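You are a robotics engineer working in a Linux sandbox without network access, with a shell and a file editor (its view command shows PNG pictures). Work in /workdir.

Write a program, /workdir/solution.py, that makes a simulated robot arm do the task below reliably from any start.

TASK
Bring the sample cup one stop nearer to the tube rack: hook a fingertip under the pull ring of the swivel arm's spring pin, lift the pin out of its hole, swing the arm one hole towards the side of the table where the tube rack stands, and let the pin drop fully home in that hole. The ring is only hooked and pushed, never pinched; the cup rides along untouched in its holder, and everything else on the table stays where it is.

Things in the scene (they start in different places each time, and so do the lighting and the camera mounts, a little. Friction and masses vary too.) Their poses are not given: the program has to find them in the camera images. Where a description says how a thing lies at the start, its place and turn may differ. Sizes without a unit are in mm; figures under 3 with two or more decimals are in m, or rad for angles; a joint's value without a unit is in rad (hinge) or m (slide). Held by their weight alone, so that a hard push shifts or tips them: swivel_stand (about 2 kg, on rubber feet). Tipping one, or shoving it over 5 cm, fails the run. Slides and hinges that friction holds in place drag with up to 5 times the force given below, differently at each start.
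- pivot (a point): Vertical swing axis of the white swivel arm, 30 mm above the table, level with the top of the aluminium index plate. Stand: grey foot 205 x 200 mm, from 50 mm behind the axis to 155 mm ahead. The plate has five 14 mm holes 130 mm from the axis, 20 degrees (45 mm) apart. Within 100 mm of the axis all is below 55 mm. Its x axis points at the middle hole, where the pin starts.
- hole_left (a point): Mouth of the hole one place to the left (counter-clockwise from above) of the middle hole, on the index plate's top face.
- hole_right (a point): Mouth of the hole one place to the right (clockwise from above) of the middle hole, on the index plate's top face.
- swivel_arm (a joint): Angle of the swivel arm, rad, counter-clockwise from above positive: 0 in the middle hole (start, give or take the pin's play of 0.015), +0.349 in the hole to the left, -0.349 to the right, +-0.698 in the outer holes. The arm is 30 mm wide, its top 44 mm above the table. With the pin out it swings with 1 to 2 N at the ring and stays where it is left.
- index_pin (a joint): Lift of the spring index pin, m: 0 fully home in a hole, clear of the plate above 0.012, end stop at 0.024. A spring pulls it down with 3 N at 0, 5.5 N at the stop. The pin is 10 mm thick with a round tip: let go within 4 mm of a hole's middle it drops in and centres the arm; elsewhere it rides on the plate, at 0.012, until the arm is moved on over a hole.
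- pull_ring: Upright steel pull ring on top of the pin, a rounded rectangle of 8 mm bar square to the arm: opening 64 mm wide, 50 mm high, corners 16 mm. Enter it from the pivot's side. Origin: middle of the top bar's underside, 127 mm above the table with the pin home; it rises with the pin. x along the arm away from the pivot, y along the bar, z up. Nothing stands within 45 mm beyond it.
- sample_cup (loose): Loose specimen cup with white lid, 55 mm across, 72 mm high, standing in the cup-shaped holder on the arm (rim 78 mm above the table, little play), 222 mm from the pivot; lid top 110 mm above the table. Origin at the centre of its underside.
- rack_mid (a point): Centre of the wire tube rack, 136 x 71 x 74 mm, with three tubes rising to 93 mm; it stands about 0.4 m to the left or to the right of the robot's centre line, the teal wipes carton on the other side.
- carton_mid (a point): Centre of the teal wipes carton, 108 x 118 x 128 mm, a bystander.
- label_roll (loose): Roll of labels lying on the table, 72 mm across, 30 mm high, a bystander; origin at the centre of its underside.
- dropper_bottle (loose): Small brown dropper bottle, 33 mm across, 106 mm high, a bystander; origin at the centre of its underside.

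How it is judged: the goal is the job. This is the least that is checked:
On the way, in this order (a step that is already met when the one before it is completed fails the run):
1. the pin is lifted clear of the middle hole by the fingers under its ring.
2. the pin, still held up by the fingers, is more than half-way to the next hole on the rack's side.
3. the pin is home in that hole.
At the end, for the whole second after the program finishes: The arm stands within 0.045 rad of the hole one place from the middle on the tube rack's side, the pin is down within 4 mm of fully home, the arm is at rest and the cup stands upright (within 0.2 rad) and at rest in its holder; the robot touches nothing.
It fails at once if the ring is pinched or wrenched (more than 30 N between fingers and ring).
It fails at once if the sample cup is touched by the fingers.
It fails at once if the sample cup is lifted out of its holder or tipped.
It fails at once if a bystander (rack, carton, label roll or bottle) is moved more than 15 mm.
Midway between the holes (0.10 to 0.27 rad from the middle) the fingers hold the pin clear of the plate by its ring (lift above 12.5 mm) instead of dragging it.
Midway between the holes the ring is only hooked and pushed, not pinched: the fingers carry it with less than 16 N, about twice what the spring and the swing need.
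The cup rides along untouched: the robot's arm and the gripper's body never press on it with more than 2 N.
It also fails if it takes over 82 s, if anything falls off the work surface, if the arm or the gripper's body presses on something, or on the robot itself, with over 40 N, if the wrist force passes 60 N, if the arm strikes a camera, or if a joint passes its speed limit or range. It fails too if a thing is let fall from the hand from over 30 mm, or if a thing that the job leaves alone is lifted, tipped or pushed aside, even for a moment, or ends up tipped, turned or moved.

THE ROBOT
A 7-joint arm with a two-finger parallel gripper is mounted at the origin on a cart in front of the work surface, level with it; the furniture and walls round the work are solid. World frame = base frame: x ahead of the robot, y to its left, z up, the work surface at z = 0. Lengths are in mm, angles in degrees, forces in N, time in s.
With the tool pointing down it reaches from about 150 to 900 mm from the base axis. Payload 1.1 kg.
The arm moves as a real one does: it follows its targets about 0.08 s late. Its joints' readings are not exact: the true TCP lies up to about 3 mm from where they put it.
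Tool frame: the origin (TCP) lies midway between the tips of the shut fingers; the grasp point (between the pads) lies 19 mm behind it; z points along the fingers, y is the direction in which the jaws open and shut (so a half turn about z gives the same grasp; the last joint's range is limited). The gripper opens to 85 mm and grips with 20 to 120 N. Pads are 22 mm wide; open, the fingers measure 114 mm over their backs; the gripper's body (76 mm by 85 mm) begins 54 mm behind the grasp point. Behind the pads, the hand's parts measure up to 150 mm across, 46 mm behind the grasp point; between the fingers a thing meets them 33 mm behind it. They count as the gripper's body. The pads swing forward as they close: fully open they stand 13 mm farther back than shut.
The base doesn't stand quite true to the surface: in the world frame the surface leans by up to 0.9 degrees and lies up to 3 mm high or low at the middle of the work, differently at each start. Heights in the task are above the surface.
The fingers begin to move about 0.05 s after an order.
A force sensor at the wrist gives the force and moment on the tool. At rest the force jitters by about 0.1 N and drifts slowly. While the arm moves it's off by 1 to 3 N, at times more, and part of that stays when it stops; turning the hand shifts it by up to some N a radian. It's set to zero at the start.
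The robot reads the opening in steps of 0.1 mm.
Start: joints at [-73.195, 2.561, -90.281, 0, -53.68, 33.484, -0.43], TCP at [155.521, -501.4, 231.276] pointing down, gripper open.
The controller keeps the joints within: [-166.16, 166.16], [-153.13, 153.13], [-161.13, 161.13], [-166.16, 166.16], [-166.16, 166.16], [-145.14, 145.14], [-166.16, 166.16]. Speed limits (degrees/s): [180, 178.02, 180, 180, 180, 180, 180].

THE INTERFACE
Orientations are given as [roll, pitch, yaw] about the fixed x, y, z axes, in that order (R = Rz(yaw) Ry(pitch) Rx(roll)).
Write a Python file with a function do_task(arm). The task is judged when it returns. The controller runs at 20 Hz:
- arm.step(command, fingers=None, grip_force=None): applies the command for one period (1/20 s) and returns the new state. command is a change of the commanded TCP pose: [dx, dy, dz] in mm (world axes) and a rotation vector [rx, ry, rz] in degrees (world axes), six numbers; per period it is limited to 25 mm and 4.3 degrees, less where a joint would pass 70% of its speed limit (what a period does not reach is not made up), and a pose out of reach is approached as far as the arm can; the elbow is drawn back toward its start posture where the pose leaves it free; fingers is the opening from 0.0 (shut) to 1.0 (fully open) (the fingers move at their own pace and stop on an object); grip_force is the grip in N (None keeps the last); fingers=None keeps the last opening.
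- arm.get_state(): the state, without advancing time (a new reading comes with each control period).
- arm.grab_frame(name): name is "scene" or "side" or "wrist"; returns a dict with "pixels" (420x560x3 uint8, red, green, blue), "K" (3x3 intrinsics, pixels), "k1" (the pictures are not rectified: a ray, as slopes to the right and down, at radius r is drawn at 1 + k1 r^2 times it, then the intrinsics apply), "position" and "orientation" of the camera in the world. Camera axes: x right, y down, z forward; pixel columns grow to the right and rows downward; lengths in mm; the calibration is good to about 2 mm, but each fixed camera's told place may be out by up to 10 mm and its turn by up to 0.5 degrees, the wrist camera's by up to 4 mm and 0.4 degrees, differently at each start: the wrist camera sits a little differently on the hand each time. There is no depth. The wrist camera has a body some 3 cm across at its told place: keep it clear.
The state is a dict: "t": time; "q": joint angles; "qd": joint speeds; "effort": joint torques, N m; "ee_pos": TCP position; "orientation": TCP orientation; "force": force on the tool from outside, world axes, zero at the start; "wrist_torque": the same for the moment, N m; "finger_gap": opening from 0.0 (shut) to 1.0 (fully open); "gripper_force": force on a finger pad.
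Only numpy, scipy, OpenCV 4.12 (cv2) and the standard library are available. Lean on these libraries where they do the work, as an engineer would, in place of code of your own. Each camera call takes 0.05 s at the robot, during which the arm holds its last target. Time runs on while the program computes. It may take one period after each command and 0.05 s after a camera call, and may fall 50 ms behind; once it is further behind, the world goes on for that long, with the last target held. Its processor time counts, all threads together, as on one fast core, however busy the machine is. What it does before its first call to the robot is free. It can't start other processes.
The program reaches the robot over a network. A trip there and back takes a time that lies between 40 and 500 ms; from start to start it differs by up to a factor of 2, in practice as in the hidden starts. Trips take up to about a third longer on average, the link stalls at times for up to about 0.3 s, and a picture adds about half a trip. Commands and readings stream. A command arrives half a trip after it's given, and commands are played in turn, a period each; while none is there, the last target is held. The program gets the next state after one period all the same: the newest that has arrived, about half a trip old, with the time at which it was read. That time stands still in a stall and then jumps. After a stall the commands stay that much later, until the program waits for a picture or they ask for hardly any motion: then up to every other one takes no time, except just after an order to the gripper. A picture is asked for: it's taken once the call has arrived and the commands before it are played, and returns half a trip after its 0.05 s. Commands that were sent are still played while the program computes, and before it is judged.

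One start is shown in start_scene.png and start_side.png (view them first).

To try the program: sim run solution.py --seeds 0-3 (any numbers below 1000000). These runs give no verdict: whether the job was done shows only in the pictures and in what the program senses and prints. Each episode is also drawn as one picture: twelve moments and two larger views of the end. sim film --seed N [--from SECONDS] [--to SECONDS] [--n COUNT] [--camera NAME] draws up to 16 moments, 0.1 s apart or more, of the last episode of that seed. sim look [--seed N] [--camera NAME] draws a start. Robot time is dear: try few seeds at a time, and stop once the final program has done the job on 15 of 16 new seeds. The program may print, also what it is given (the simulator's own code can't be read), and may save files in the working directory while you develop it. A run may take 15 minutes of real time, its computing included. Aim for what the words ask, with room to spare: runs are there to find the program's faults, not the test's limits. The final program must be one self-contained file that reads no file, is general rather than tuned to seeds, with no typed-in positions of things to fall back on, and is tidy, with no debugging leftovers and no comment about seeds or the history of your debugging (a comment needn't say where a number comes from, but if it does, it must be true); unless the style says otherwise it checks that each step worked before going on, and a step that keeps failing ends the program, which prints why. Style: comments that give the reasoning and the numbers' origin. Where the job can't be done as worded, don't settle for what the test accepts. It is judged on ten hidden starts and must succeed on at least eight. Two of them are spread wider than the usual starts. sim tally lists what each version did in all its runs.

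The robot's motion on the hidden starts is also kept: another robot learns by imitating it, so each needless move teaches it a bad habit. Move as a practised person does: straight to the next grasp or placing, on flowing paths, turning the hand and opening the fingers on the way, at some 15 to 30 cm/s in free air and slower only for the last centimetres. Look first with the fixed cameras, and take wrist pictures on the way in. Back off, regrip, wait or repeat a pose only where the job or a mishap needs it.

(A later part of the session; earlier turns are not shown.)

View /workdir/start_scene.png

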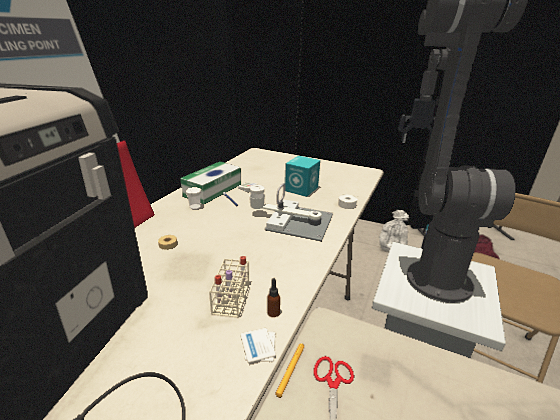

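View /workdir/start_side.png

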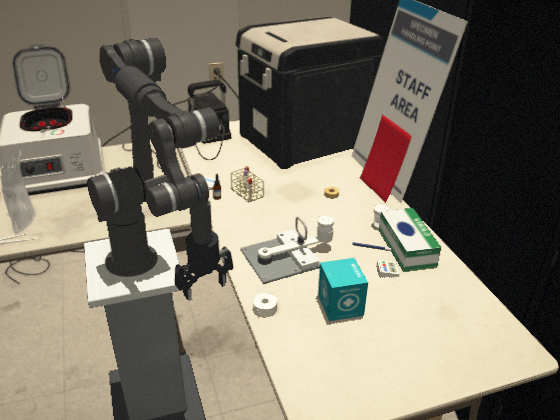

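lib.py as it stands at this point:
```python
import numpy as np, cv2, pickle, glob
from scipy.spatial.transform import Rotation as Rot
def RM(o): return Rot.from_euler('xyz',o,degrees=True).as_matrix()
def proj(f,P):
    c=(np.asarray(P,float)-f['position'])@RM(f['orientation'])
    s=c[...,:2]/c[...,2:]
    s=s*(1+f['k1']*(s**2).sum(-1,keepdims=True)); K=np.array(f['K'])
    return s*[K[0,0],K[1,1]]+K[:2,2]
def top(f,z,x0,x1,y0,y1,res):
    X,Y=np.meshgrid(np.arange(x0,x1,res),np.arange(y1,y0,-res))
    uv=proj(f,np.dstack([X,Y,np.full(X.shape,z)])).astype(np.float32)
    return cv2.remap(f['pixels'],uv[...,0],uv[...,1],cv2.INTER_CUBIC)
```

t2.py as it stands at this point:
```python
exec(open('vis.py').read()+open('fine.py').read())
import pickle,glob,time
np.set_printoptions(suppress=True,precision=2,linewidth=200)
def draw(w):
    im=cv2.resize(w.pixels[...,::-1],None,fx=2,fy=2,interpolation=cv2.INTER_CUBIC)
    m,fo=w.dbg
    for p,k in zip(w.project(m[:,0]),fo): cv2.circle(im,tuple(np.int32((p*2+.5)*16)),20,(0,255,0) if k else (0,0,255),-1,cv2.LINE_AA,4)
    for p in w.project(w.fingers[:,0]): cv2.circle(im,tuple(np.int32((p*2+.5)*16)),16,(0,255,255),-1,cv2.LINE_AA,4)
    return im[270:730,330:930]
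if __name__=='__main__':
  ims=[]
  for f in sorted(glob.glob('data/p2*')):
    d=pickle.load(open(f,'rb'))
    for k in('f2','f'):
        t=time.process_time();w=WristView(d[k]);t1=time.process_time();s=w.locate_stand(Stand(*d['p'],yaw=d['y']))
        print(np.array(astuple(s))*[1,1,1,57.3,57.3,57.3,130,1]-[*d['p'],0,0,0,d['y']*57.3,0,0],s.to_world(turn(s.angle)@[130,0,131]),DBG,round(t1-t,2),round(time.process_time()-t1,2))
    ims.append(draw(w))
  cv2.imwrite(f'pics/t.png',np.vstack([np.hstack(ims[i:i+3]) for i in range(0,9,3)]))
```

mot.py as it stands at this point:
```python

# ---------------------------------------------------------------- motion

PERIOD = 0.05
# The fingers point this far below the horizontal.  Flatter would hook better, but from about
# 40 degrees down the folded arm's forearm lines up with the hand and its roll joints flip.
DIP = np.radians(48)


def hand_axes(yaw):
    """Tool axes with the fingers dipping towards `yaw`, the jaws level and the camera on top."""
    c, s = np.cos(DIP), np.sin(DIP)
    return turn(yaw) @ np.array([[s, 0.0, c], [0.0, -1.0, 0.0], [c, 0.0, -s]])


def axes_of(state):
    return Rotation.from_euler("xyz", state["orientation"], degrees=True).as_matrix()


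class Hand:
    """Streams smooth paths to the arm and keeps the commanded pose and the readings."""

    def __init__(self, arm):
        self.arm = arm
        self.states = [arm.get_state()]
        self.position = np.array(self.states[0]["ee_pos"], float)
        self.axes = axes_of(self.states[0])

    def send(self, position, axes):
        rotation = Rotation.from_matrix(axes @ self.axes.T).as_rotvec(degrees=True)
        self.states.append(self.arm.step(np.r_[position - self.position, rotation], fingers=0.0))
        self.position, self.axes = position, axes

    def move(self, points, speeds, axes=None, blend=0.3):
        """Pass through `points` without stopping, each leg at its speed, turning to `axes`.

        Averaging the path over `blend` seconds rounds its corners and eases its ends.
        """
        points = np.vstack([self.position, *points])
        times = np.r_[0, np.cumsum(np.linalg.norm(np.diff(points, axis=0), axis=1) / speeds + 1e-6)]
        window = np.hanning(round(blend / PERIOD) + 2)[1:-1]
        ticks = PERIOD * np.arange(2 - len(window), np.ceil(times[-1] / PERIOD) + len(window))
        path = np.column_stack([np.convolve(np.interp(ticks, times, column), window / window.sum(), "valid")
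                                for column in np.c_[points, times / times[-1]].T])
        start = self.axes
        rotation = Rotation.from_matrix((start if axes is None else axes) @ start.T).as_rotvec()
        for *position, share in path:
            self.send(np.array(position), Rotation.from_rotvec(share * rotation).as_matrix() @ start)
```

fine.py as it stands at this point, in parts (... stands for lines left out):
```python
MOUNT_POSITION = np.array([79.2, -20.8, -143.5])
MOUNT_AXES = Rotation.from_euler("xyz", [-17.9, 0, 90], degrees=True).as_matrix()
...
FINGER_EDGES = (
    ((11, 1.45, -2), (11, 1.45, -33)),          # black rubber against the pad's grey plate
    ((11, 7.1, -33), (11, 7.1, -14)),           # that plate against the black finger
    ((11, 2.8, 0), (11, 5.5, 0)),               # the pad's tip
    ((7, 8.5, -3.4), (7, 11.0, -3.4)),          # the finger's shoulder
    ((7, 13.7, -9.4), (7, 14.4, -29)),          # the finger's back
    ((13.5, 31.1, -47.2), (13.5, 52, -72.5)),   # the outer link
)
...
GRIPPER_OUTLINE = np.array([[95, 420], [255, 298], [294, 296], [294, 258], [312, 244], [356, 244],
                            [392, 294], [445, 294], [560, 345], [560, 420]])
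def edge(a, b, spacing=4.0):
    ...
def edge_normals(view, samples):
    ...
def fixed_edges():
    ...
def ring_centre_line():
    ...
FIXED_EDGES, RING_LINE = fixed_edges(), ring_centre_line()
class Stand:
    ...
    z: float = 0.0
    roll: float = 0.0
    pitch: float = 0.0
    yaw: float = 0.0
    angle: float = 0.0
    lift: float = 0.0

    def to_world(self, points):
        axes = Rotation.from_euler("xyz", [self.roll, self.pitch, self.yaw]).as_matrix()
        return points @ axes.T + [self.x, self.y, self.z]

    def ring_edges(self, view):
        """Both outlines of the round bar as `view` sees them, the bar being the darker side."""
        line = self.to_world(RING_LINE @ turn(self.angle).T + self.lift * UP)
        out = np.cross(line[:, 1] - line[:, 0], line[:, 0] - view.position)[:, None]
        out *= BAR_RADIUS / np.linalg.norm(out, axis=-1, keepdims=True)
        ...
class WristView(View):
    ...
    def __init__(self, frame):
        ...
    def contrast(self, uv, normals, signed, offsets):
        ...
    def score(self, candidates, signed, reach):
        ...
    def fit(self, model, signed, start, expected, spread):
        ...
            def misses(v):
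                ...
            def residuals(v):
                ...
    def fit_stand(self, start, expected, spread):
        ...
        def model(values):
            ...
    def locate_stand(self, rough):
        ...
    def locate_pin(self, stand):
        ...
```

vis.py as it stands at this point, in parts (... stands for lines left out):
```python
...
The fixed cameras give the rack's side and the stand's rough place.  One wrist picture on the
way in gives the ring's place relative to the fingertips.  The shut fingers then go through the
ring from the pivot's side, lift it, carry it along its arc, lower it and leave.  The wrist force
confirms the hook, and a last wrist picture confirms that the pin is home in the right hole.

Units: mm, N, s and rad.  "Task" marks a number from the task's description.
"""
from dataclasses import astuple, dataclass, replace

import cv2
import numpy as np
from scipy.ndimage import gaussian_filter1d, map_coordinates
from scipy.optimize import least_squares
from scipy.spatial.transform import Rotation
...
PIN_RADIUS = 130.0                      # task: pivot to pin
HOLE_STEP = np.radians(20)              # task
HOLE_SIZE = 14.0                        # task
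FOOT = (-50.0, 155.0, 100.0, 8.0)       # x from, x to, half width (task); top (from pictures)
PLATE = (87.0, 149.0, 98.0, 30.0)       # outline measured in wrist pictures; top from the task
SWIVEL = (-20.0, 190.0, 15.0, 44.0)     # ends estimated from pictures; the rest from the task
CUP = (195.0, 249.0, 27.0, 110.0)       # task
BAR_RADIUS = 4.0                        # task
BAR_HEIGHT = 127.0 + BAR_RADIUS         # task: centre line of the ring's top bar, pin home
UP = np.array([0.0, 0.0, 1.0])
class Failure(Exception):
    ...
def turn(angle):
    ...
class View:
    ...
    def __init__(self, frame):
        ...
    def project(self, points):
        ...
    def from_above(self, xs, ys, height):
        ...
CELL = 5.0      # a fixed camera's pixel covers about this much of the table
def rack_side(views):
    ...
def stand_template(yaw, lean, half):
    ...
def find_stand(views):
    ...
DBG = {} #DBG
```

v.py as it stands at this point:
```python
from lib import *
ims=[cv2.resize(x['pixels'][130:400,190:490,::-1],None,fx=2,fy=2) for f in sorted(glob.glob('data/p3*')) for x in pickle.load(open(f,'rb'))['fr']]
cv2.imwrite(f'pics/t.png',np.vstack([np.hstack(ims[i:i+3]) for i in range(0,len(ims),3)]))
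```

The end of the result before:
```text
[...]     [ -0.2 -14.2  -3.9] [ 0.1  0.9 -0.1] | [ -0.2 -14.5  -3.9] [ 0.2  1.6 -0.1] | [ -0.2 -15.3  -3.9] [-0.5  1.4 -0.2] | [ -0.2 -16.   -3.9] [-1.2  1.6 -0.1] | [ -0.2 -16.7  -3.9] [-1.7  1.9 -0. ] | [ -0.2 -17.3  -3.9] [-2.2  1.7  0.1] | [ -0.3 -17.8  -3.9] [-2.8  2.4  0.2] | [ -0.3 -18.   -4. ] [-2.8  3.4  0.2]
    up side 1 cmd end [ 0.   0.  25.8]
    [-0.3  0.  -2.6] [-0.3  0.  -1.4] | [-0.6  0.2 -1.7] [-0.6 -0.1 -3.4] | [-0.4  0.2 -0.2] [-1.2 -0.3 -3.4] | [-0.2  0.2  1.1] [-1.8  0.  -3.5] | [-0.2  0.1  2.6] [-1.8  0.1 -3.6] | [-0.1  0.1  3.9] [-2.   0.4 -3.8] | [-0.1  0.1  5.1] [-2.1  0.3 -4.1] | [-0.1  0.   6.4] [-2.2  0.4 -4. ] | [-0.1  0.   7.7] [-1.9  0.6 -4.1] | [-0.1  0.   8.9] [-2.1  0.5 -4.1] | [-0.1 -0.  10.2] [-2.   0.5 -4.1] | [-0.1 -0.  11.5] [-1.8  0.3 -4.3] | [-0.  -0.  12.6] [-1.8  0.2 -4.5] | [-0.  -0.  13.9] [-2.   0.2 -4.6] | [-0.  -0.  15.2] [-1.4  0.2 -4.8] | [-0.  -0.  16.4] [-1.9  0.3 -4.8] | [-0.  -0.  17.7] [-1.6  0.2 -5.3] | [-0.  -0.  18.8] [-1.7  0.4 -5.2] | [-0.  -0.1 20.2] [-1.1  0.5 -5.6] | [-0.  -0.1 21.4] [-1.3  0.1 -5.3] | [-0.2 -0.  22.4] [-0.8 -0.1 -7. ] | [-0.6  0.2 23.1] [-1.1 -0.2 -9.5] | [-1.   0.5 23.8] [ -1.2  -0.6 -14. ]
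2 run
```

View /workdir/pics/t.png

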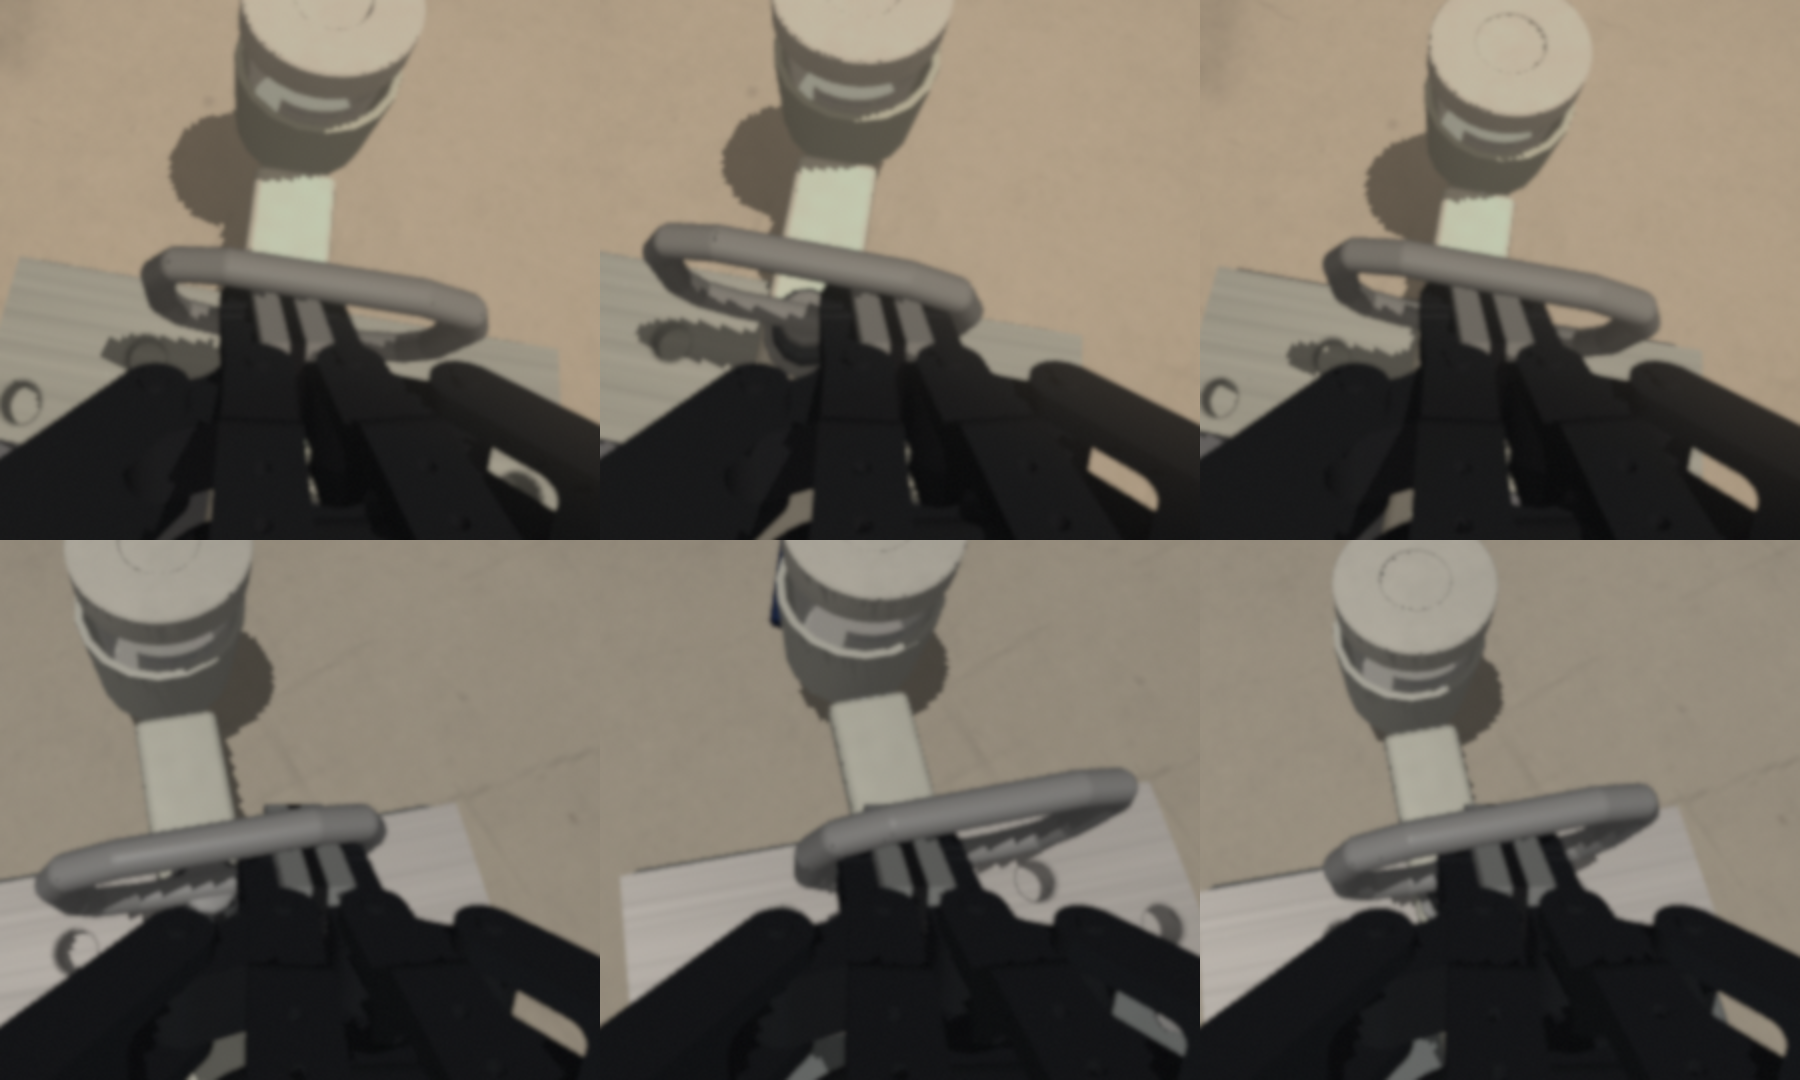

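```bash
cd /workdir; cat > mot.py <<'E'

# ---------------------------------------------------------------- motion

PERIOD = 0.05
# The fingers point this far below the horizontal.  Flatter would hook better, but from about
# 40 degrees down the folded arm's forearm lines up with the hand and its roll joints flip.
DIP = np.radians(48)
# The "hook": where the bar's centre lies in the tool frame when it rests across the edges of the
# shut pads, half-way along them.  Half the pad's 22 mm width, plus the bar.
HOOK = np.array([11.0 + BAR_RADIUS, 0.0, -18.0])


class Mishap(Exception):
    """An attempt went wrong in a way that another attempt may put right."""


def hand_axes(yaw):
    """Tool axes with the fingers dipping towards `yaw`, the jaws level and the camera on top."""
    c, s = np.cos(DIP), np.sin(DIP)
    return Rotation.from_matrix(turn(yaw) @ [[s, 0.0, c], [0.0, -1.0, 0.0], [c, 0.0, -s]])


def hook_pose(state):
    axes = Rotation.from_euler("xyz", state["orientation"], degrees=True)
    return state["ee_pos"] + axes.apply(HOOK), axes


class Hand:
    """Streams the hook along straight legs, fingers shut, and keeps the readings.

    The arm is sent a moving average of the legs.  That eases starts and stops and rounds the
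    corners, and the next leg can be chosen while the last is still running out.
    """

    def __init__(self, arm):
        self.arm = arm
        self.states = [arm.get_state()]
        self.position, self.axes = hook_pose(self.states[-1])
        self.begin()

    def begin(self, blend=0.3, force_limit=np.inf):
        """Start a path from rest, averaged over `blend` seconds."""
        self.weights = np.hanning(round(blend / PERIOD) + 2)[1:-1]
        self.recent = deque([(self.position, self.axes)] * len(self.weights), len(self.weights))
        self.states = [self.arm.get_state()]
        self.force_limit = force_limit

    def tick(self, pose=None):
        """Spend one period, with `pose` as the path's next point (by default its last one again)."""
        self.recent.append(pose or self.recent[-1])
        positions, turns = zip(*self.recent)
        position = np.average(positions, axis=0, weights=self.weights)
        axes = Rotation.concatenate(turns).mean(self.weights)
        command = np.r_[position - self.position, (axes * self.axes.inv()).as_rotvec(degrees=True)]
        self.states.append(self.arm.step(command, fingers=0.0))
        self.position, self.axes = position, axes
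        force = np.linalg.norm(self.states[-1]["force"] - self.states[0]["force"])
        if force > self.force_limit:
            raise Mishap(f"the fingers met {force:.0f} N")

    def go(self, target, speed, axes=None):
        """Add a straight leg to `target`, turning the hand to `axes` on the way."""
        start, start_axes = self.recent[-1]
        rotation = np.zeros(3) if axes is None else (axes * start_axes.inv()).as_rotvec()
        # Turn at no more than 1 rad/s: the controller allows 1.5.
        count = max(1, round(max(np.linalg.norm(target - start) / speed, np.linalg.norm(rotation)) / PERIOD))
        for share in np.arange(1, count + 1) / count:
            self.tick((start + share * (target - start), Rotation.from_rotvec(share * rotation) * start_axes))

    def finish(self):
        """Let the path run out."""
        for _ in self.weights[1:]:
            self.tick()

    def look(self):
        """End the path and take a wrist picture there."""
        self.finish()
        frame = self.arm.grab_frame("wrist")
        # By now the arm trails by under 3 mm.  More means that the controller has cut a step short,
        # which it never makes up, so count on from where the arm comes to rest.
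        if np.linalg.norm(hook_pose(self.arm.get_state())[0] - self.position) > 3.5:
            self.finish()
            self.position, self.axes = hook_pose(self.states[-1])
            print('RESYNC') #DBG
        self.begin()
        DBG.setdefault('frames', []).append(frame) #DBG
        return WristView(frame)


# ---------------------------------------------------------------- the job

# Places of the hook, as (outwards, to the left, up) from the middle of the bar with the pin home.
VIEWPOINT = (-62.0, 0.0, 36.0)  # ring and plate in view; still clear if the rough place is 35 mm out
UNDER = -9.0                    # passes beneath the bar, which touch trials first met at -2
LIFTED = 17.5                   # lifts the pin about 18: midway between clear (12.5) and its stop (24)
# The hand keeps the yaw that the swivel arm has at mid-swing, so the ring turns 10 degrees either
# way on the fingers.  Touch trials put the ring's leading side against the fingers when they are
# 18 mm off centre at the start and 14 mm at the end.  Hooked this far off centre they go in
# freely, yet a stiff hinge cannot make the ring slip back by much more than 1 mm.
LEAD = 13.0
GIVE = 0.55                     # mm by which the hand yields sideways per N, from touch trials
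EASE = 1.0                      # drawn back over the swing, so the sloping fingers never wedge in
FORCE_LIMIT = 20.0              # above spring plus stiffest hinge (13 N), below a wrench (30 N)
ATTEMPTS = 3


def ring_point(stand, angle, outwards, left, up):
    """World position of a place given relative to the ring, the swivel arm being at `angle`."""
    return stand.to_world(turn(angle) @ [PIN_RADIUS + outwards, left, BAR_HEIGHT + up])


def ring_loads(hand, stand):
    """The hook's heights and angles, and the ring's forces on it, since it came up to the bar.

    The sensor's zero shifts as the arm moves, so it is taken just before the touch.
    """
    places = stand.from_world(np.array([hook_pose(s)[0] for s in hand.states]))
    forces = np.array([s["force"] for s in hand.states])
    heights = places[:, 2] - BAR_HEIGHT
    touching = (np.hypot(*places[:, :2].T) > PIN_RADIUS - 3) & (heights > stand.lift + UNDER / 2)
    first = touching.argmax() if touching.any() else len(touching)
    zero = forces[max(first - 4, 0):max(first, 1)].mean(0)
    return heights[first:], np.arctan2(places[first:, 1], places[first:, 0]), forces[first:] - zero


def hook_and_lift(hand, stand, way, axes):
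    """Slide the fingertips under the bar and raise it; the spring's pull shows that it is hooked."""
    under = ring_point(stand, stand.angle, 0, way * LEAD, stand.lift + UNDER)
    hand.go(under + 0.25 * (hand.position - under), 150, axes)
    hand.go(under, 70)
    hand.go(ring_point(stand, stand.angle, 0, way * LEAD, LIFTED), 35)
    # Readings come late; normally the pull has shown by now.  Wait out the slowest link at most.
    for i in range(round(1.5 / PERIOD)):
        heights, _, forces = ring_loads(hand, stand)
        if np.any((heights > stand.lift) & (forces[:, 2] < -2.0)):      # the spring pulls 3 N or more
            print('waited', i) #DBG
            return
        hand.tick()
    raise Mishap("the fingers did not feel the pin's spring")


def swing_and_lower(hand, stand, way, goal):
    """Carry the ring along its arc to `goal`, let the pin down, and come free of the ring."""
    for share, speed in ((0.2, 60), (0.4, 60), (0.6, 60), (0.8, 45), (0.93, 25)):
        angle = stand.angle + share * (goal - stand.angle)
        hand.go(ring_point(stand, angle, -share * EASE, way * LEAD, LIFTED), speed)
    # The hinge's drag (1 to 10 N) bends the hand back, so go on by as much as it has yielded.
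    _, angles, forces = ring_loads(hand, stand)
    headings = stand.yaw + angles
    drags = way * (forces[:, 0] * np.sin(headings) - forces[:, 1] * np.cos(headings))
    lead = LEAD + GIVE * np.clip(np.median(drags[-5:]), 1, 10)
    print('drag', np.median(drags[-5:]).round(1), 'seen to', np.degrees(angles[-1] - angles[0]).round(1)) #DBG
    hand.go(ring_point(stand, goal, -EASE, way * lead, LIFTED), 25)
    if PEEK: hand.finish(); hand.finish(); DBG['peek'] = hand.arm.grab_frame('wrist') #DBG
    hand.go(ring_point(stand, goal, -EASE, way * lead, 4.0), 35)        # the pin's tip is now in
    hand.go(ring_point(stand, goal, -4.0, way * (LEAD - 3), UNDER / 2), 45)
    DBG['loads'] = ring_loads(hand, stand) #DBG


def move_pin(hand, stand, goal):
    """One attempt at taking the pin from where it is to the hole at `goal`, ending at the viewpoint."""
    way = 1 if goal > stand.angle else -1
    hand.begin(force_limit=FORCE_LIMIT)
    try:
        hook_and_lift(hand, stand, way, hand_axes(stand.yaw + goal - way * HOLE_STEP / 2))
        swing_and_lower(hand, stand, way, goal)
        angle = goal
    except Mishap as mishap:
        print(f"Backing out: {mishap}.")
        x, y, _ = stand.from_world(hook_pose(hand.states[-1])[0])
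        angle = np.arctan2(y, x) - way * LEAD / PIN_RADIUS
        hand.begin()
        hand.go(ring_point(stand, angle, -15.0, 0, UNDER / 2), 40)      # sets the pin down gently
    hand.force_limit = np.inf
    hand.go(ring_point(stand, angle, *VIEWPOINT), 150)


def observe(hand, read):
    """read(picture) at the end of the current path, with a fresh picture if one cannot be read."""
    for _ in range(ATTEMPTS - 1):
        try:
            return read(hand.look())
        except Failure as failure:
            print(f"Looking again: {failure}.")
    return read(hand.look())


def index_cup(arm):
    views = [View(arm.grab_frame(name)) for name in ("scene", "side")]
    DBG['views'] = [vars(v) for v in views] #DBG
    goal = rack_side(views) * HOLE_STEP
    pivot, yaw = find_stand(views)
    rough = Stand(*pivot, yaw=yaw)
    DBG['rough'] = astuple(rough); DBG['goal'] = goal #DBG

    # The straight line stays above the tallest bystander (128 mm); the fingers shut on the way.
    hand = Hand(arm)
    hand.begin(blend=0.7)
    hand.go(ring_point(rough, 0.0, *VIEWPOINT), 280, hand_axes(yaw + goal / 2))
    stand = observe(hand, lambda view: view.locate_stand(rough))
    DBG['stand'] = astuple(stand); print('side', np.sign(goal), 'stand', np.array(astuple(stand)) * [1, 1, 1, 57.3, 57.3, 57.3, 130, 1], 'rough err', np.array([rough.x - stand.x, rough.y - stand.y, 57.3 * (yaw - stand.yaw)]), 'ncc %.2f' % DBG['coarse'][0], *DBG['fingers'], *DBG['fit']) #DBG

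    for _ in range(ATTEMPTS):
        move_pin(hand, stand, goal)
        stand = observe(hand, lambda view: view.locate_pin(stand))
        print('END err mm %.1f lift %.1f' % ((stand.angle - goal) * 130 * np.sign(goal), stand.lift), 'moved', (np.array(astuple(stand)) - DBG['stand'])[[0, 1, 2, 5]] * [1, 1, 1, 57.3], *DBG['fit']) #DBG
        # In its hole the pin has 0.015 rad of play; on the plate it would stand 12 mm high.
        if abs(stand.angle - goal) < 0.03 and stand.lift < 2.5:
            print(f"Done: the pin is home with the arm at {stand.angle:+.3f} rad.")
            return
        print(f"Not home: the arm is at {stand.angle:+.3f} rad and the pin {stand.lift:.1f} mm up.")
    raise Failure(f"the pin is not in its new hole after {ATTEMPTS} attempts")


def do_task(arm):
    np.set_printoptions(suppress=True, precision=1, linewidth=250) #DBG
    try:
        index_cup(arm)
    except Failure as failure:
        print(f"Stopped: {failure}.")
    if 'loads' in DBG: h, a, f = DBG['loads']; a = np.abs(a) - 0.1; m = (a > .09) & (a < .3); print('mid force max %.1f all %.1f' % (np.linalg.norm(f[m], axis=1).max(initial=0), np.linalg.norm(f, axis=1).max()), 'fz', f[m][:, 2].mean().round(1)) #DBG
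    import pickle; pickle.dump(DBG, open('/workdir/data/r_%d.pkl' % int(DBG['views'][0]['position'][0] * 1000), 'wb')) #DBG
E
python3 - <<'E'
s=open('fine.py').read()
s=s.replace('''    def to_world(self, points):
        axes = Rotation.from_euler("xyz", [self.roll, self.pitch, self.yaw]).as_matrix()
        return points @ axes.T + [self.x, self.y, self.z]
''','''    def axes(self):
        return Rotation.from_euler("xyz", [self.roll, self.pitch, self.yaw]).as_matrix()

    def to_world(self, points):
        return points @ self.axes().T + [self.x, self.y, self.z]

    def from_world(self, points):
        return (points - [self.x, self.y, self.z]) @ self.axes()
''');open('fine.py','w').write(s)
s=open('vis.py').read().replace('from dataclasses','from collections import deque\nfrom dataclasses');open('vis.py','w').write(s)
E
cat > peek.py <<'E'
exec(open('vis.py').read()+open('fine.py').read())
import pickle,glob,os
np.set_printoptions(suppress=True,precision=1,linewidth=220)
for f in sorted(glob.glob('data/r_*'),key=os.path.getmtime):
    d=pickle.load(open(f,'rb'))
    if 'peek' not in d: continue
    w=WristView(d['frames'][0]);sh=(w.position-d['frames'][0]['position'])@w.axes
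    View.__init__(w,d['peek']);w.position+=w.axes@sh;w.colours=cv2.GaussianBlur(w.pixels.astype(np.float32),(0,0),.7)
    st=Stand(*d['stand']);g=d['goal']
    o=[replace(st,angle=g+a,lift=l) for a in np.arange(-.08,.08,.01) for l in range(10,26,2)];r=np.array([s.ring_edges(w) for s in o]);s=o[w.score(r,np.ones(r.shape[1],bool),2).argmax()]
    s=w.fit_stand(s,s,Stand(3,3,3,.003,.003,.005,.1,10))
    h,a,F=d['loads'];H=st.yaw+a;dr=np.sign(g)*(F[:,0]*np.sin(H)-F[:,1]*np.cos(H))
    print(round(st.x,1),'err %.1f lift %.1f'%((s.angle-g)*130*np.sign(g),s.lift),*DBG['fit'],'\n t',dr[::2],'\n r',(F[:,0]*np.cos(H)+F[:,1]*np.sin(H))[::2],'\n z',F[::2,2])
E
(cat vis.py fine.py mot.py; echo PEEK=1) > dev.py; sim run dev.py --seeds 0-5 | grep -v -e drawn -e printed; python3 peek.py
```

```text
seed 0: ran (11.56 s, 0.22 s of it while the program computed)
  peaks (forces smoothed over 0.04 s; joint_speed as a share of its limit): {'wrist_N': 10.53, 'joint_speed': 0.33}
    RESYNC
    side -1.0 stand [494.9 -82.1   3.1   0.4  -0.2 -15.8   0.5  -0. ] rough err [-14.8  -1.7  -2.2] ncc 0.72 [-2.5  2.7 -4.5] 0.88 0.86 0.94
    waited 1
    drag 4.8 seen to -12.5
    END err mm 2.3 lift 0.2 moved [-0.3 -1.3 -0.7  0.1] 0.8 0.96
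    Done: the pin is home with the arm at -0.367 rad.
    mid force max 10.5 all 11.0 fz -5.1
seed 1: ran (11.42 s, 0.22 s of it while the program computed)
  peaks (forces smoothed over 0.04 s; joint_speed as a share of its limit): {'wrist_N': 8.17, 'joint_speed': 0.21}
    RESYNC
    side 1.0 stand [441.  -12.9   3.   -0.3   0.9  16.1  -0.2   0. ] rough err [ 3.3  1.8 -1.1] ncc 0.77 [-3.4 -0.9 -1.2] 0.98 0.85 0.9
    waited 0
    drag 2.6 seen to 11.8
    END err mm 1.6 lift 0.2 moved [ 0.6  0.5 -0.1  0. ] 0.88 0.95
    Done: the pin is home with the arm at +0.362 rad.
    mid force max 7.7 all 9.1 fz -4.8
seed 2: ran (14.51 s, 0.46 s of it while the program computed)
  peaks (forces smoothed over 0.04 s; joint_speed as a share of its limit): {'wrist_N': 10.89, 'joint_speed': 0.4}
    RESYNC
    side -1.0 stand [426.9 -27.2   1.    0.5  -0.2 -13.7   0.3   0. ] rough err [-5.1 23.2 -1.3] ncc 0.68 [-3.6  1.9 -2.4] 0.85 0.77 0.95
    waited 2
    drag 5.0 seen to -7.9
    Looking again: the wrist picture does not match the ring and the index plate.
    Looking again: the wrist picture does not match the ring and the index plate.
    Stopped: the wrist picture does not match the ring and the index plate.
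    mid force max 8.1 all 12.5 fz -4.9
seed 3: ran (12.67 s, 0.22 s of it while the program computed)
  peaks (forces smoothed over 0.04 s; joint_speed as a share of its limit): {'wrist_N': 9.73, 'joint_speed': 0.31}
    RESYNC
    side -1.0 stand [453.6  15.8   1.    0.1  -1.    3.5  -0.9  -0. ] rough err [ 4.  -8.5 -0.5] ncc 0.76 [-1.7  2.1 -2. ] 0.93 0.86 0.91
    waited 2
    drag 3.4 seen to -9.8
    RESYNC
    END err mm -1.0 lift -0.2 moved [-0.1 -0.9  0.5  0. ] 0.88 0.93
    Done: the pin is home with the arm at -0.341 rad.
    mid force max 7.7 all 9.5 fz -4.0
seed 4: ran (12.06 s, 0.22 s of it while the program computed)
  peaks (forces smoothed over 0.04 s; joint_speed as a share of its limit): {'wrist_N': 9.16, 'joint_speed': 0.3}
    RESYNC
    side 1.0 stand [503.1  99.5   6.7  -0.5   0.2 -13.6   0.2   0. ] rough err [-3.8 -0.9 -1.4] ncc 0.67 [-0.9  1.9  2.3] 0.93 0.88 0.97
    waited 1
    drag 3.1 seen to 11.3
    END err mm -1.5 lift -0.1 moved [ 1.5  0.5  0.7 -0.1] 0.88 0.97
    Done: the pin is home with the arm at +0.337 rad.
    mid force max 6.2 all 9.0 fz -4.2
seed 5: ran (12.97 s, 0.21 s of it while the program computed)
  peaks (forces smoothed over 0.04 s; joint_speed as a share of its limit): {'wrist_N': 10.12, 'joint_speed': 0.24}
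    RESYNC
    side 1.0 stand [443.3 -19.2   4.3   0.3   0.   -7.   -1.1   0. ] rough err [ 4.9  2.4 -2. ] ncc 0.78 [0.3 3.2 3. ] 0.77 0.88 0.94
    waited 5
    drag 3.2 seen to 7.6
    END err mm 0.4 lift 0.3 moved [ 0.3  0.2 -0.   0.1] 0.86 0.93
    Done: the pin is home with the arm at +0.352 rad.
    mid force max 9.4 all 9.7 fz -4.7
6 run
441.0 err 2.1 lift 17.3 0.65 1.0 
 t [ 0.4  0.1 -0.5  0.4  0.7  2.2  2.5  2.9  2.2  3.   2.8  2.   1.8  2.3  2.3  2.1  2.   2.1  0.4  0.2  0.2 -0.3 -1.3 -1.2] 
 r [-0.6 -0.4 -0.7 -1.4 -1.8 -2.3 -3.  -7.6 -5.  -3.6 -1.9 -1.2 -1.2 -1.2 -1.1 -0.8 -1.  -1.5 -1.5 -1.6 -1.6 -1.5 -0.5 -2.3] 
 z [ 0.3 -3.2 -3.6 -4.  -4.  -4.9 -5.5 -3.9 -5.7 -5.2 -4.7 -4.4 -4.9 -4.8 -4.4 -4.1 -4.6 -4.4 -4.4 -4.2 -4.2 -4.1 -4.3 -3.9]
494.9 err 2.7 lift 23.0 0.51 0.96 
 t [0.5 0.6 0.4 0.8 1.3 1.6 4.3 4.8 4.2 4.9 4.8 4.7 4.7 4.3 4.2 4.5 4.7 4.2 4.5 4.2 4.2 4.2 4.3 3.2 4.6 4.1] 
 r [-0.2 -0.8 -0.9 -1.9 -1.8 -2.4 -3.2 -2.6 -6.8 -6.9 -6.9 -7.4 -7.3 -7.  -7.1 -7.2 -7.2 -8.  -8.  -7.4 -7.5 -7.4 -7.3 -5.4 -6.7 -9. ] 
 z [-0.1 -4.1 -3.7 -4.5 -4.8 -4.9 -5.3 -5.1 -5.5 -4.5 -5.  -4.9 -4.9 -5.6 -5.2 -5.4 -5.5 -5.2 -5.5 -5.3 -5.2 -5.2 -5.1 -5.4 -4.8 -4.7]
453.6 err -1.4 lift 22.0 0.56 0.91 
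 t [-0.   0.5  0.6  0.6  0.6  0.3  3.1  3.8  3.2  3.5  3.4  3.3  2.9  2.7  3.1  3.1  3.1  3.1  2.8  2.8  2.9  2.7  2.2  1.2] 
 r [-0.7 -0.3 -0.7 -1.5 -1.4 -1.6 -2.1 -0.9 -1.6 -1.1 -0.9 -2.4 -2.7 -3.8 -5.9 -6.8 -8.  -7.1 -6.1 -6.2 -6.2 -6.1 -5.3 -5.9] 
 z [-2.7 -2.7 -3.4 -4.3 -4.1 -4.2 -4.6 -4.2 -4.1 -4.4 -4.  -3.8 -3.9 -4.  -3.9 -4.  -4.1 -4.3 -4.3 -4.4 -4.3 -4.2 -4.  -3.7]
Traceback (most recent call last):
  File "/workdir/peek.py", line 11, in <module>
    s=w.fit_stand(s,s,Stand(3,3,3,.003,.003,.005,.1,10))
  File "<string>", line 311, in fit_stand
Failure: the wrist picture does not match the ring and the index plate
```

```bash
cd /workdir; cat > v.py <<'E'
from lib import *
D=[pickle.load(open(f,'rb')) for f in sorted(glob.glob('data/r_*'))];print([round(d['stand'][0]) for d in D])
g=lambda im:(255*(im/255)**.6).astype(np.uint8)
ims=[g(cv2.resize(d['peek']['pixels'][220:350,240:440,::-1],None,fx=3,fy=3,interpolation=cv2.INTER_CUBIC)) for d in D]+[cv2.resize(d['frames'][-1]['pixels'][...,::-1],(600,450)) for d in D]
cv2.imwrite(f'pics/t.png',np.vstack([np.hstack(ims[i:i+3]) for i in range(0,len(ims),3)]))
E
python3 v.py; sed -i 's/^    s=w.fit_stand(s,s,\(.*\))$/    try: s=w.fit_stand(s,s,\1)\n    except Failure: print("unfit")/' peek.py; python3 peek.py | tail -13
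```

View /workdir/pics/t.png

```text
[503, 441, 427, 454, 495, 443]
unfit
426.9 err -2.6 lift 10.0 0.35 0.34 
 t [-0.6 -1.2 -0.5 -1.2 -1.3 -0.7 -0.4  0.5  5.2  5.3  4.6  5.4  5.6  4.7  4.8  5.1  5.   5.   5.1  4.3  4.2  4.2  4.2  4.1  2.9  2.6] 
 r [ 0.  -0.5 -0.1 -0.7 -1.8 -1.8 -2.1 -3.1 -5.2 -1.9 -1.2 -2.3 -2.5 -2.3 -2.2 -2.8 -2.7 -3.1 -3.7 -3.6 -3.6 -3.5 -3.7 -3.6 -2.  -1.9] 
 z [ -0.9  -2.2  -4.1  -3.7  -4.6  -4.7  -4.8  -4.4  -5.2 -11.2  -7.7  -4.9  -5.4  -4.9  -4.8  -4.4  -4.9  -4.9  -4.9  -5.   -5.   -5.   -5.1  -4.7  -4.7  -4.8]
503.1 err -1.3 lift 16.3 0.68 1.0 
 t [-0.4 -0.8 -2.  -2.3 -2.  -2.   0.5  3.6  3.3  3.3  2.7  2.7  3.   2.6  2.   2.9  3.1  2.2  1.5  1.5  1.5  1.2  0.1 -0.4 -0.6] 
 r [-0.2 -0.3 -1.  -0.7 -0.9 -1.9 -1.2 -0.8 -1.4 -1.3 -0.9 -1.4 -2.1 -2.3 -4.7 -5.9 -6.  -6.2 -5.6 -5.8 -5.6 -5.6 -7.1 -7.7 -7.5] 
 z [-1.4 -3.8 -4.2 -4.2 -4.5 -4.7 -5.  -4.2 -4.5 -4.1 -3.9 -4.  -4.3 -4.2 -4.4 -4.7 -4.5 -4.2 -4.3 -4.3 -4.4 -4.1 -3.9 -3.9 -3.5]
443.3 err 1.1 lift 20.4 0.66 1.0 
 t [-0.8 -1.6 -2.2 -2.  -0.6  0.7  0.5  2.8  3.6  3.2  3.7  2.9  3.4  3.   2.7  2.9  2.8  2.4  2.6  2.6  2.6  2.6  2.6  2.4  1.9] 
 r [-0.   0.1 -1.2 -2.4 -2.7 -3.6 -4.8 -4.7 -3.2 -2.7 -1.4 -1.4 -1.9 -4.4 -5.7 -7.3 -8.1 -7.7 -6.8 -6.9 -6.9 -6.8 -6.7 -6.1 -6.1] 
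 z [-2.3 -3.7 -3.8 -3.9 -4.2 -4.4 -4.5 -4.7 -4.7 -4.3 -4.6 -4.8 -4.6 -4.9 -4.5 -5.2 -4.7 -4.5 -4.6 -4.5 -4.6 -4.6 -4.6 -4.4 -4.4]
```

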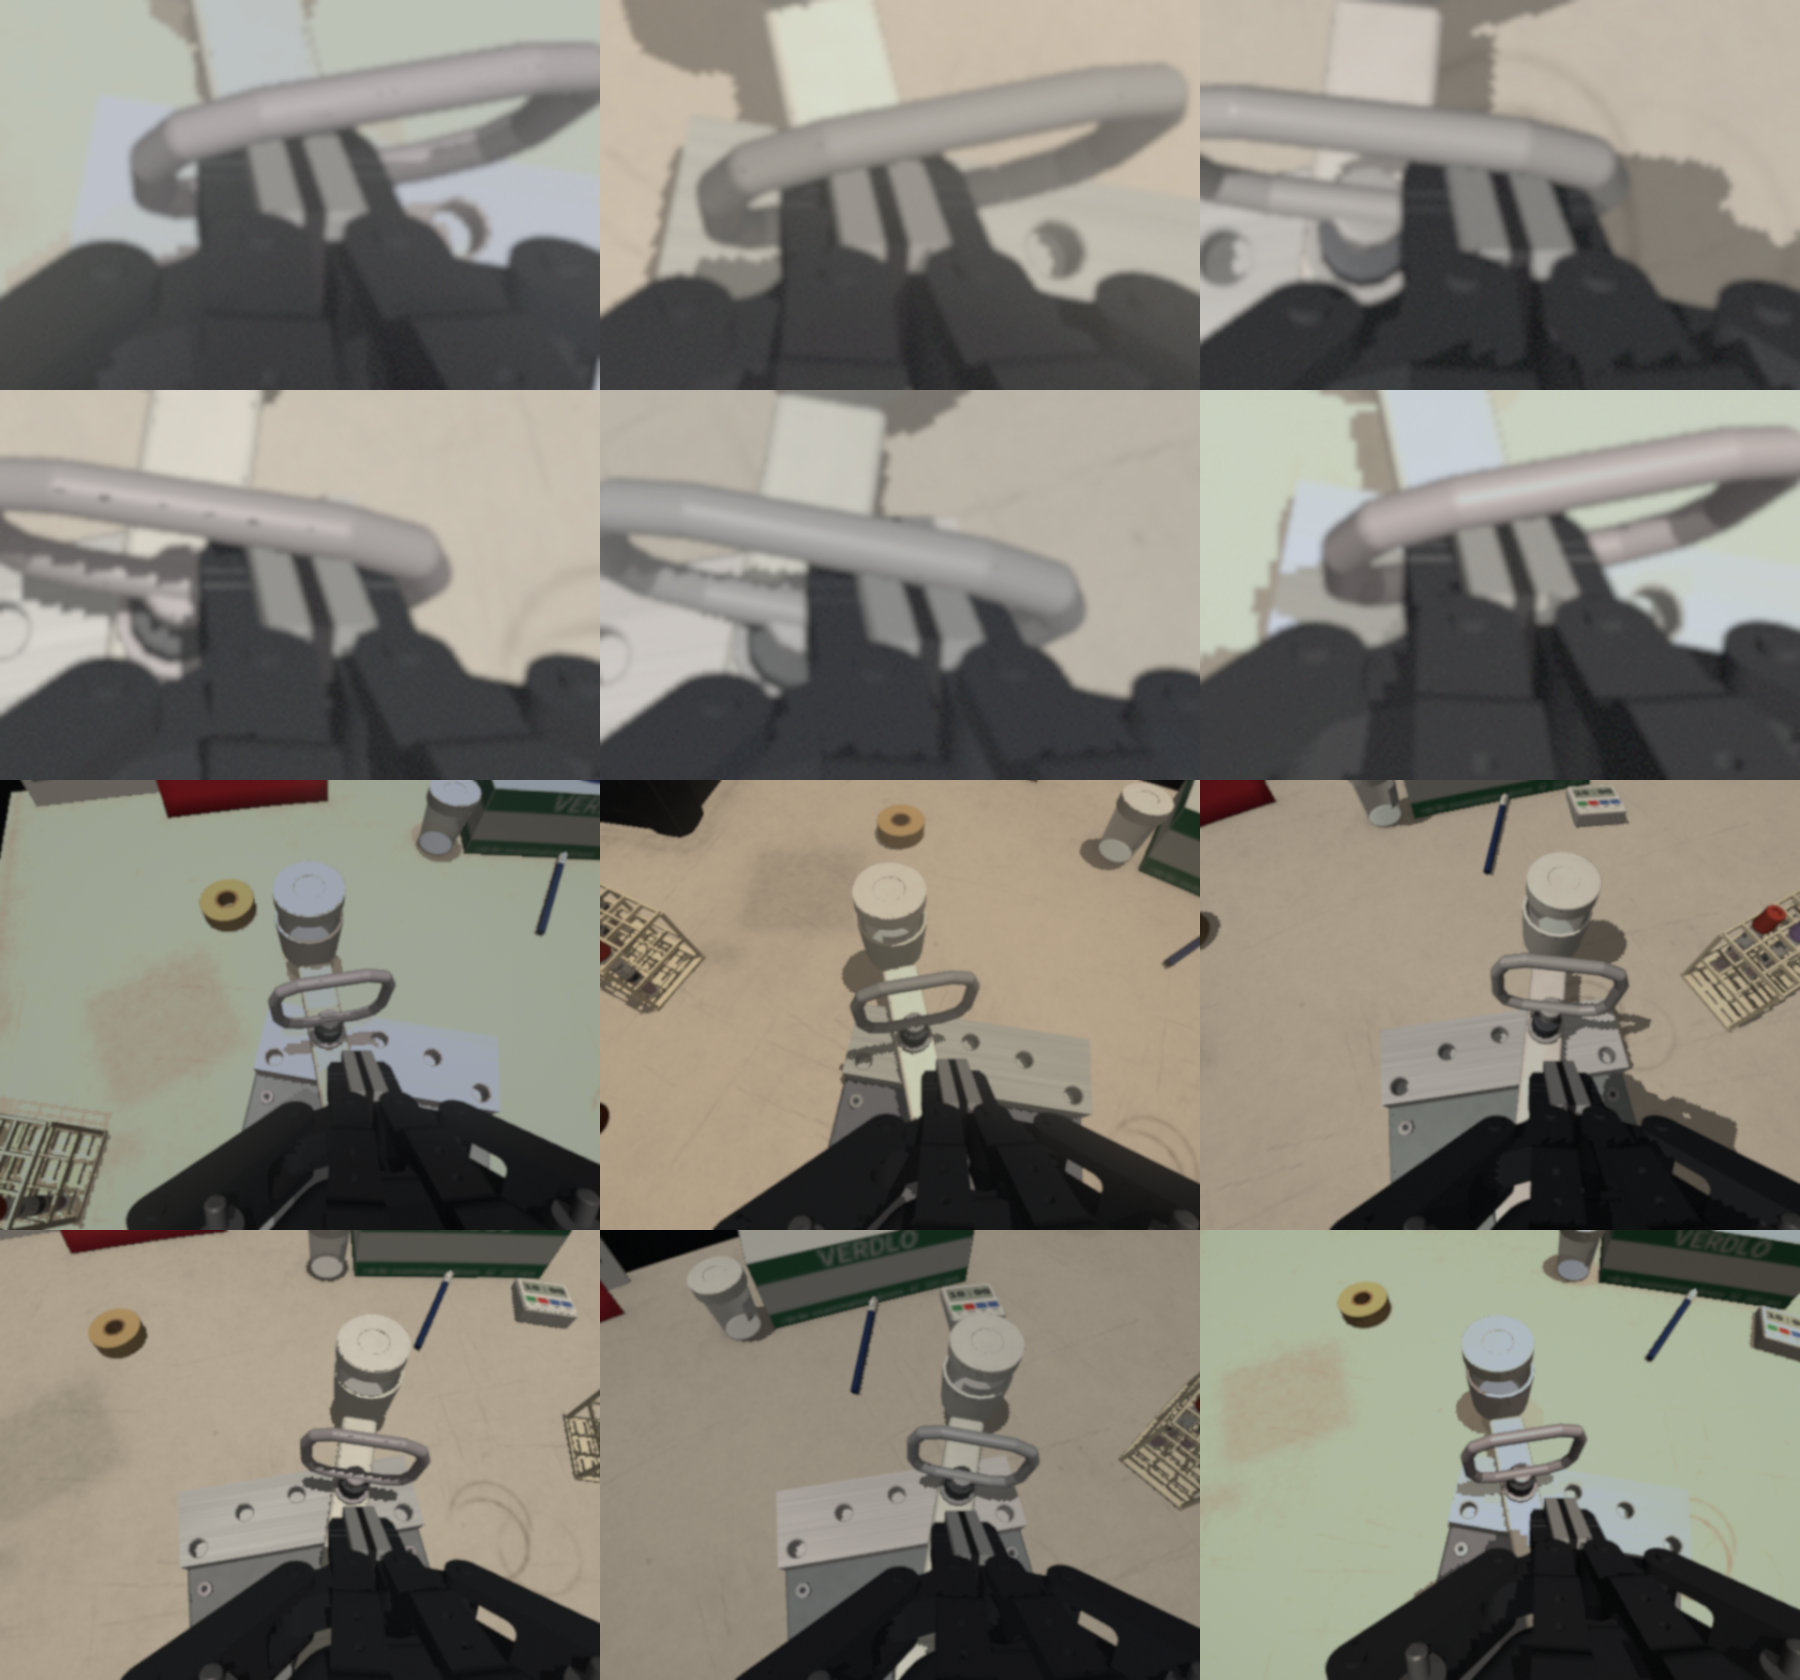

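```bash
cd /workdir; cat > t3.py <<'E'
from t2 import *
for f in sorted(glob.glob('data/r_*')):
    d=pickle.load(open(f,'rb'));st=Stand(*d['stand']);g=d['goal']
    w=WristView(d['frames'][-1])
    o=[replace(st,x=st.x+x,y=st.y+y,yaw=st.yaw+a) for x in range(-6,7,2) for y in range(-20,21,2) for a in np.arange(-.2,.2,.015)]
    s=o[w.score(np.array([s.to_world(FIXED_EDGES) for s in o]),np.zeros(len(FIXED_EDGES),bool),2).argmax()]
    s=w.locate_pin(s);s=w.fit_stand(s,s,Stand(30, 30, 4, 0.008, 0.008, 0.1, 0.1, 10))
    print(round(st.x),(np.array(astuple(s))-astuple(replace(st,angle=g)))*[1,1,1,57.3,57.3,57.3,130,1],*DBG['fit'])
    if round(st.x)==427:
        h,a,F=d['loads'];H=st.yaw+a;print(np.c_[h,a*130,np.sign(g)*(F[:,0]*np.sin(H)-F[:,1]*np.cos(H)),F[:,0]*np.cos(H)+F[:,1]*np.sin(H),F[:,2]])
E
python3 t3.py
```

```text
503 [ 1.52  0.51  0.62 -0.22  0.   -0.18 -1.66 -0.11] 0.88 0.96
441 [ 0.64  0.52 -0.3  -0.21 -0.03  0.01  1.53  0.34] 0.88 0.94
427 [ 1.03 -3.93 -0.13 -0.14 -0.   -1.14  9.67 11.67] 0.72 0.95
[[ -4.42 -11.89  -0.61   0.01  -0.88]
 [ -4.14 -11.63  -1.39  -0.36  -2.31]
 [ -4.07 -11.62  -1.17  -0.52  -2.18]
 [ -3.12 -11.48  -0.41  -0.55  -4.04]
 [  0.34 -11.41  -0.51  -0.05  -4.06]
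 [  1.49 -11.36  -0.59   0.19  -4.  ]
 [  4.12 -11.35  -1.24  -0.72  -3.71]
 [  6.91 -11.47  -1.09  -1.16  -3.67]
 [  8.93 -11.52  -1.31  -1.76  -4.55]
 [ 10.24 -11.55  -0.87  -1.43  -4.41]
 [ 12.15 -11.6   -0.71  -1.83  -4.69]
 [ 14.02 -11.64  -0.55  -1.75  -4.49]
 [ 16.3  -11.68  -0.44  -2.08  -4.83]
 [ 17.65 -11.73  -0.34  -2.87  -4.8 ]
 [ 18.53 -11.93   0.54  -3.09  -4.36]
 [ 18.92 -12.45   3.56  -3.83  -5.19]
 [ 19.53 -13.37   5.23  -5.18  -5.16]
 [ 20.53 -15.39   4.61  -6.08  -5.54]
 [ 21.47 -17.88   5.31  -1.92 -11.18]
 [ 21.97 -21.13   4.39  -1.68  -5.92]
 [ 22.26 -23.3    4.58  -1.16  -7.72]
 [ 22.4  -26.98   4.98  -2.72  -4.57]
 [ 22.45 -29.9    5.42  -2.32  -4.87]
 [ 22.51 -32.3    5.11  -2.11  -5.66]
 [ 22.66 -35.57   5.58  -2.51  -5.38]
 [ 22.78 -37.7    4.87  -2.34  -4.73]
 [ 22.85 -40.11   4.72  -2.33  -4.95]
 [ 22.87 -41.99   4.5   -2.14  -4.72]
 [ 22.82 -44.42   4.8   -2.2   -4.81]
 [ 22.78 -46.44   4.94  -2.39  -4.76]
 [ 22.76 -47.62   5.13  -2.82  -4.35]
 [ 22.74 -49.07   5.28  -2.54  -4.41]
 [ 22.72 -50.22   4.98  -2.73  -4.85]
 [ 22.7  -50.96   4.96  -2.98  -5.1 ]
 [ 22.69 -51.55   5.03  -3.1   -4.89]
 [ 22.63 -53.68   5.02  -3.5   -5.01]
 [ 22.58 -54.66   5.05  -3.74  -4.88]
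 [ 22.52 -55.77   5.1   -3.44  -4.95]
 [ 22.11 -58.35   4.27  -3.64  -4.99]
 [ 22.11 -58.35   4.19  -3.61  -5.04]
 [ 22.11 -58.35   4.19  -3.56  -5.01]
 [ 22.11 -58.35   4.25  -3.52  -5.09]
 [ 22.11 -58.35   4.18  -3.54  -5.01]
 [ 22.11 -58.35   4.25  -3.61  -4.95]
 [ 22.11 -58.35   4.22  -3.69  -5.05]
 [ 22.12 -58.33   4.29  -3.73  -4.9 ]
 [ 22.1  -58.31   4.09  -3.6   -4.65]
 [ 21.92 -58.28   3.57  -3.24  -4.93]
 [ 21.46 -58.18   2.93  -2.05  -4.73]
 [ 21.03 -58.15   2.61  -1.87  -4.79]
 [ 21.03 -58.15   2.61  -1.87  -4.79]]
454 [-0.11 -0.89  0.64 -0.06  0.09  0.01  1.03 -0.29] 0.88 0.93
495 [-0.17 -1.36 -0.95  0.02 -0.11  0.09 -2.23  0.4 ] 0.81 0.95
443 [ 0.31  0.25 -0.13 -0.06 -0.08  0.06  0.35  0.32] 0.88 0.94
```

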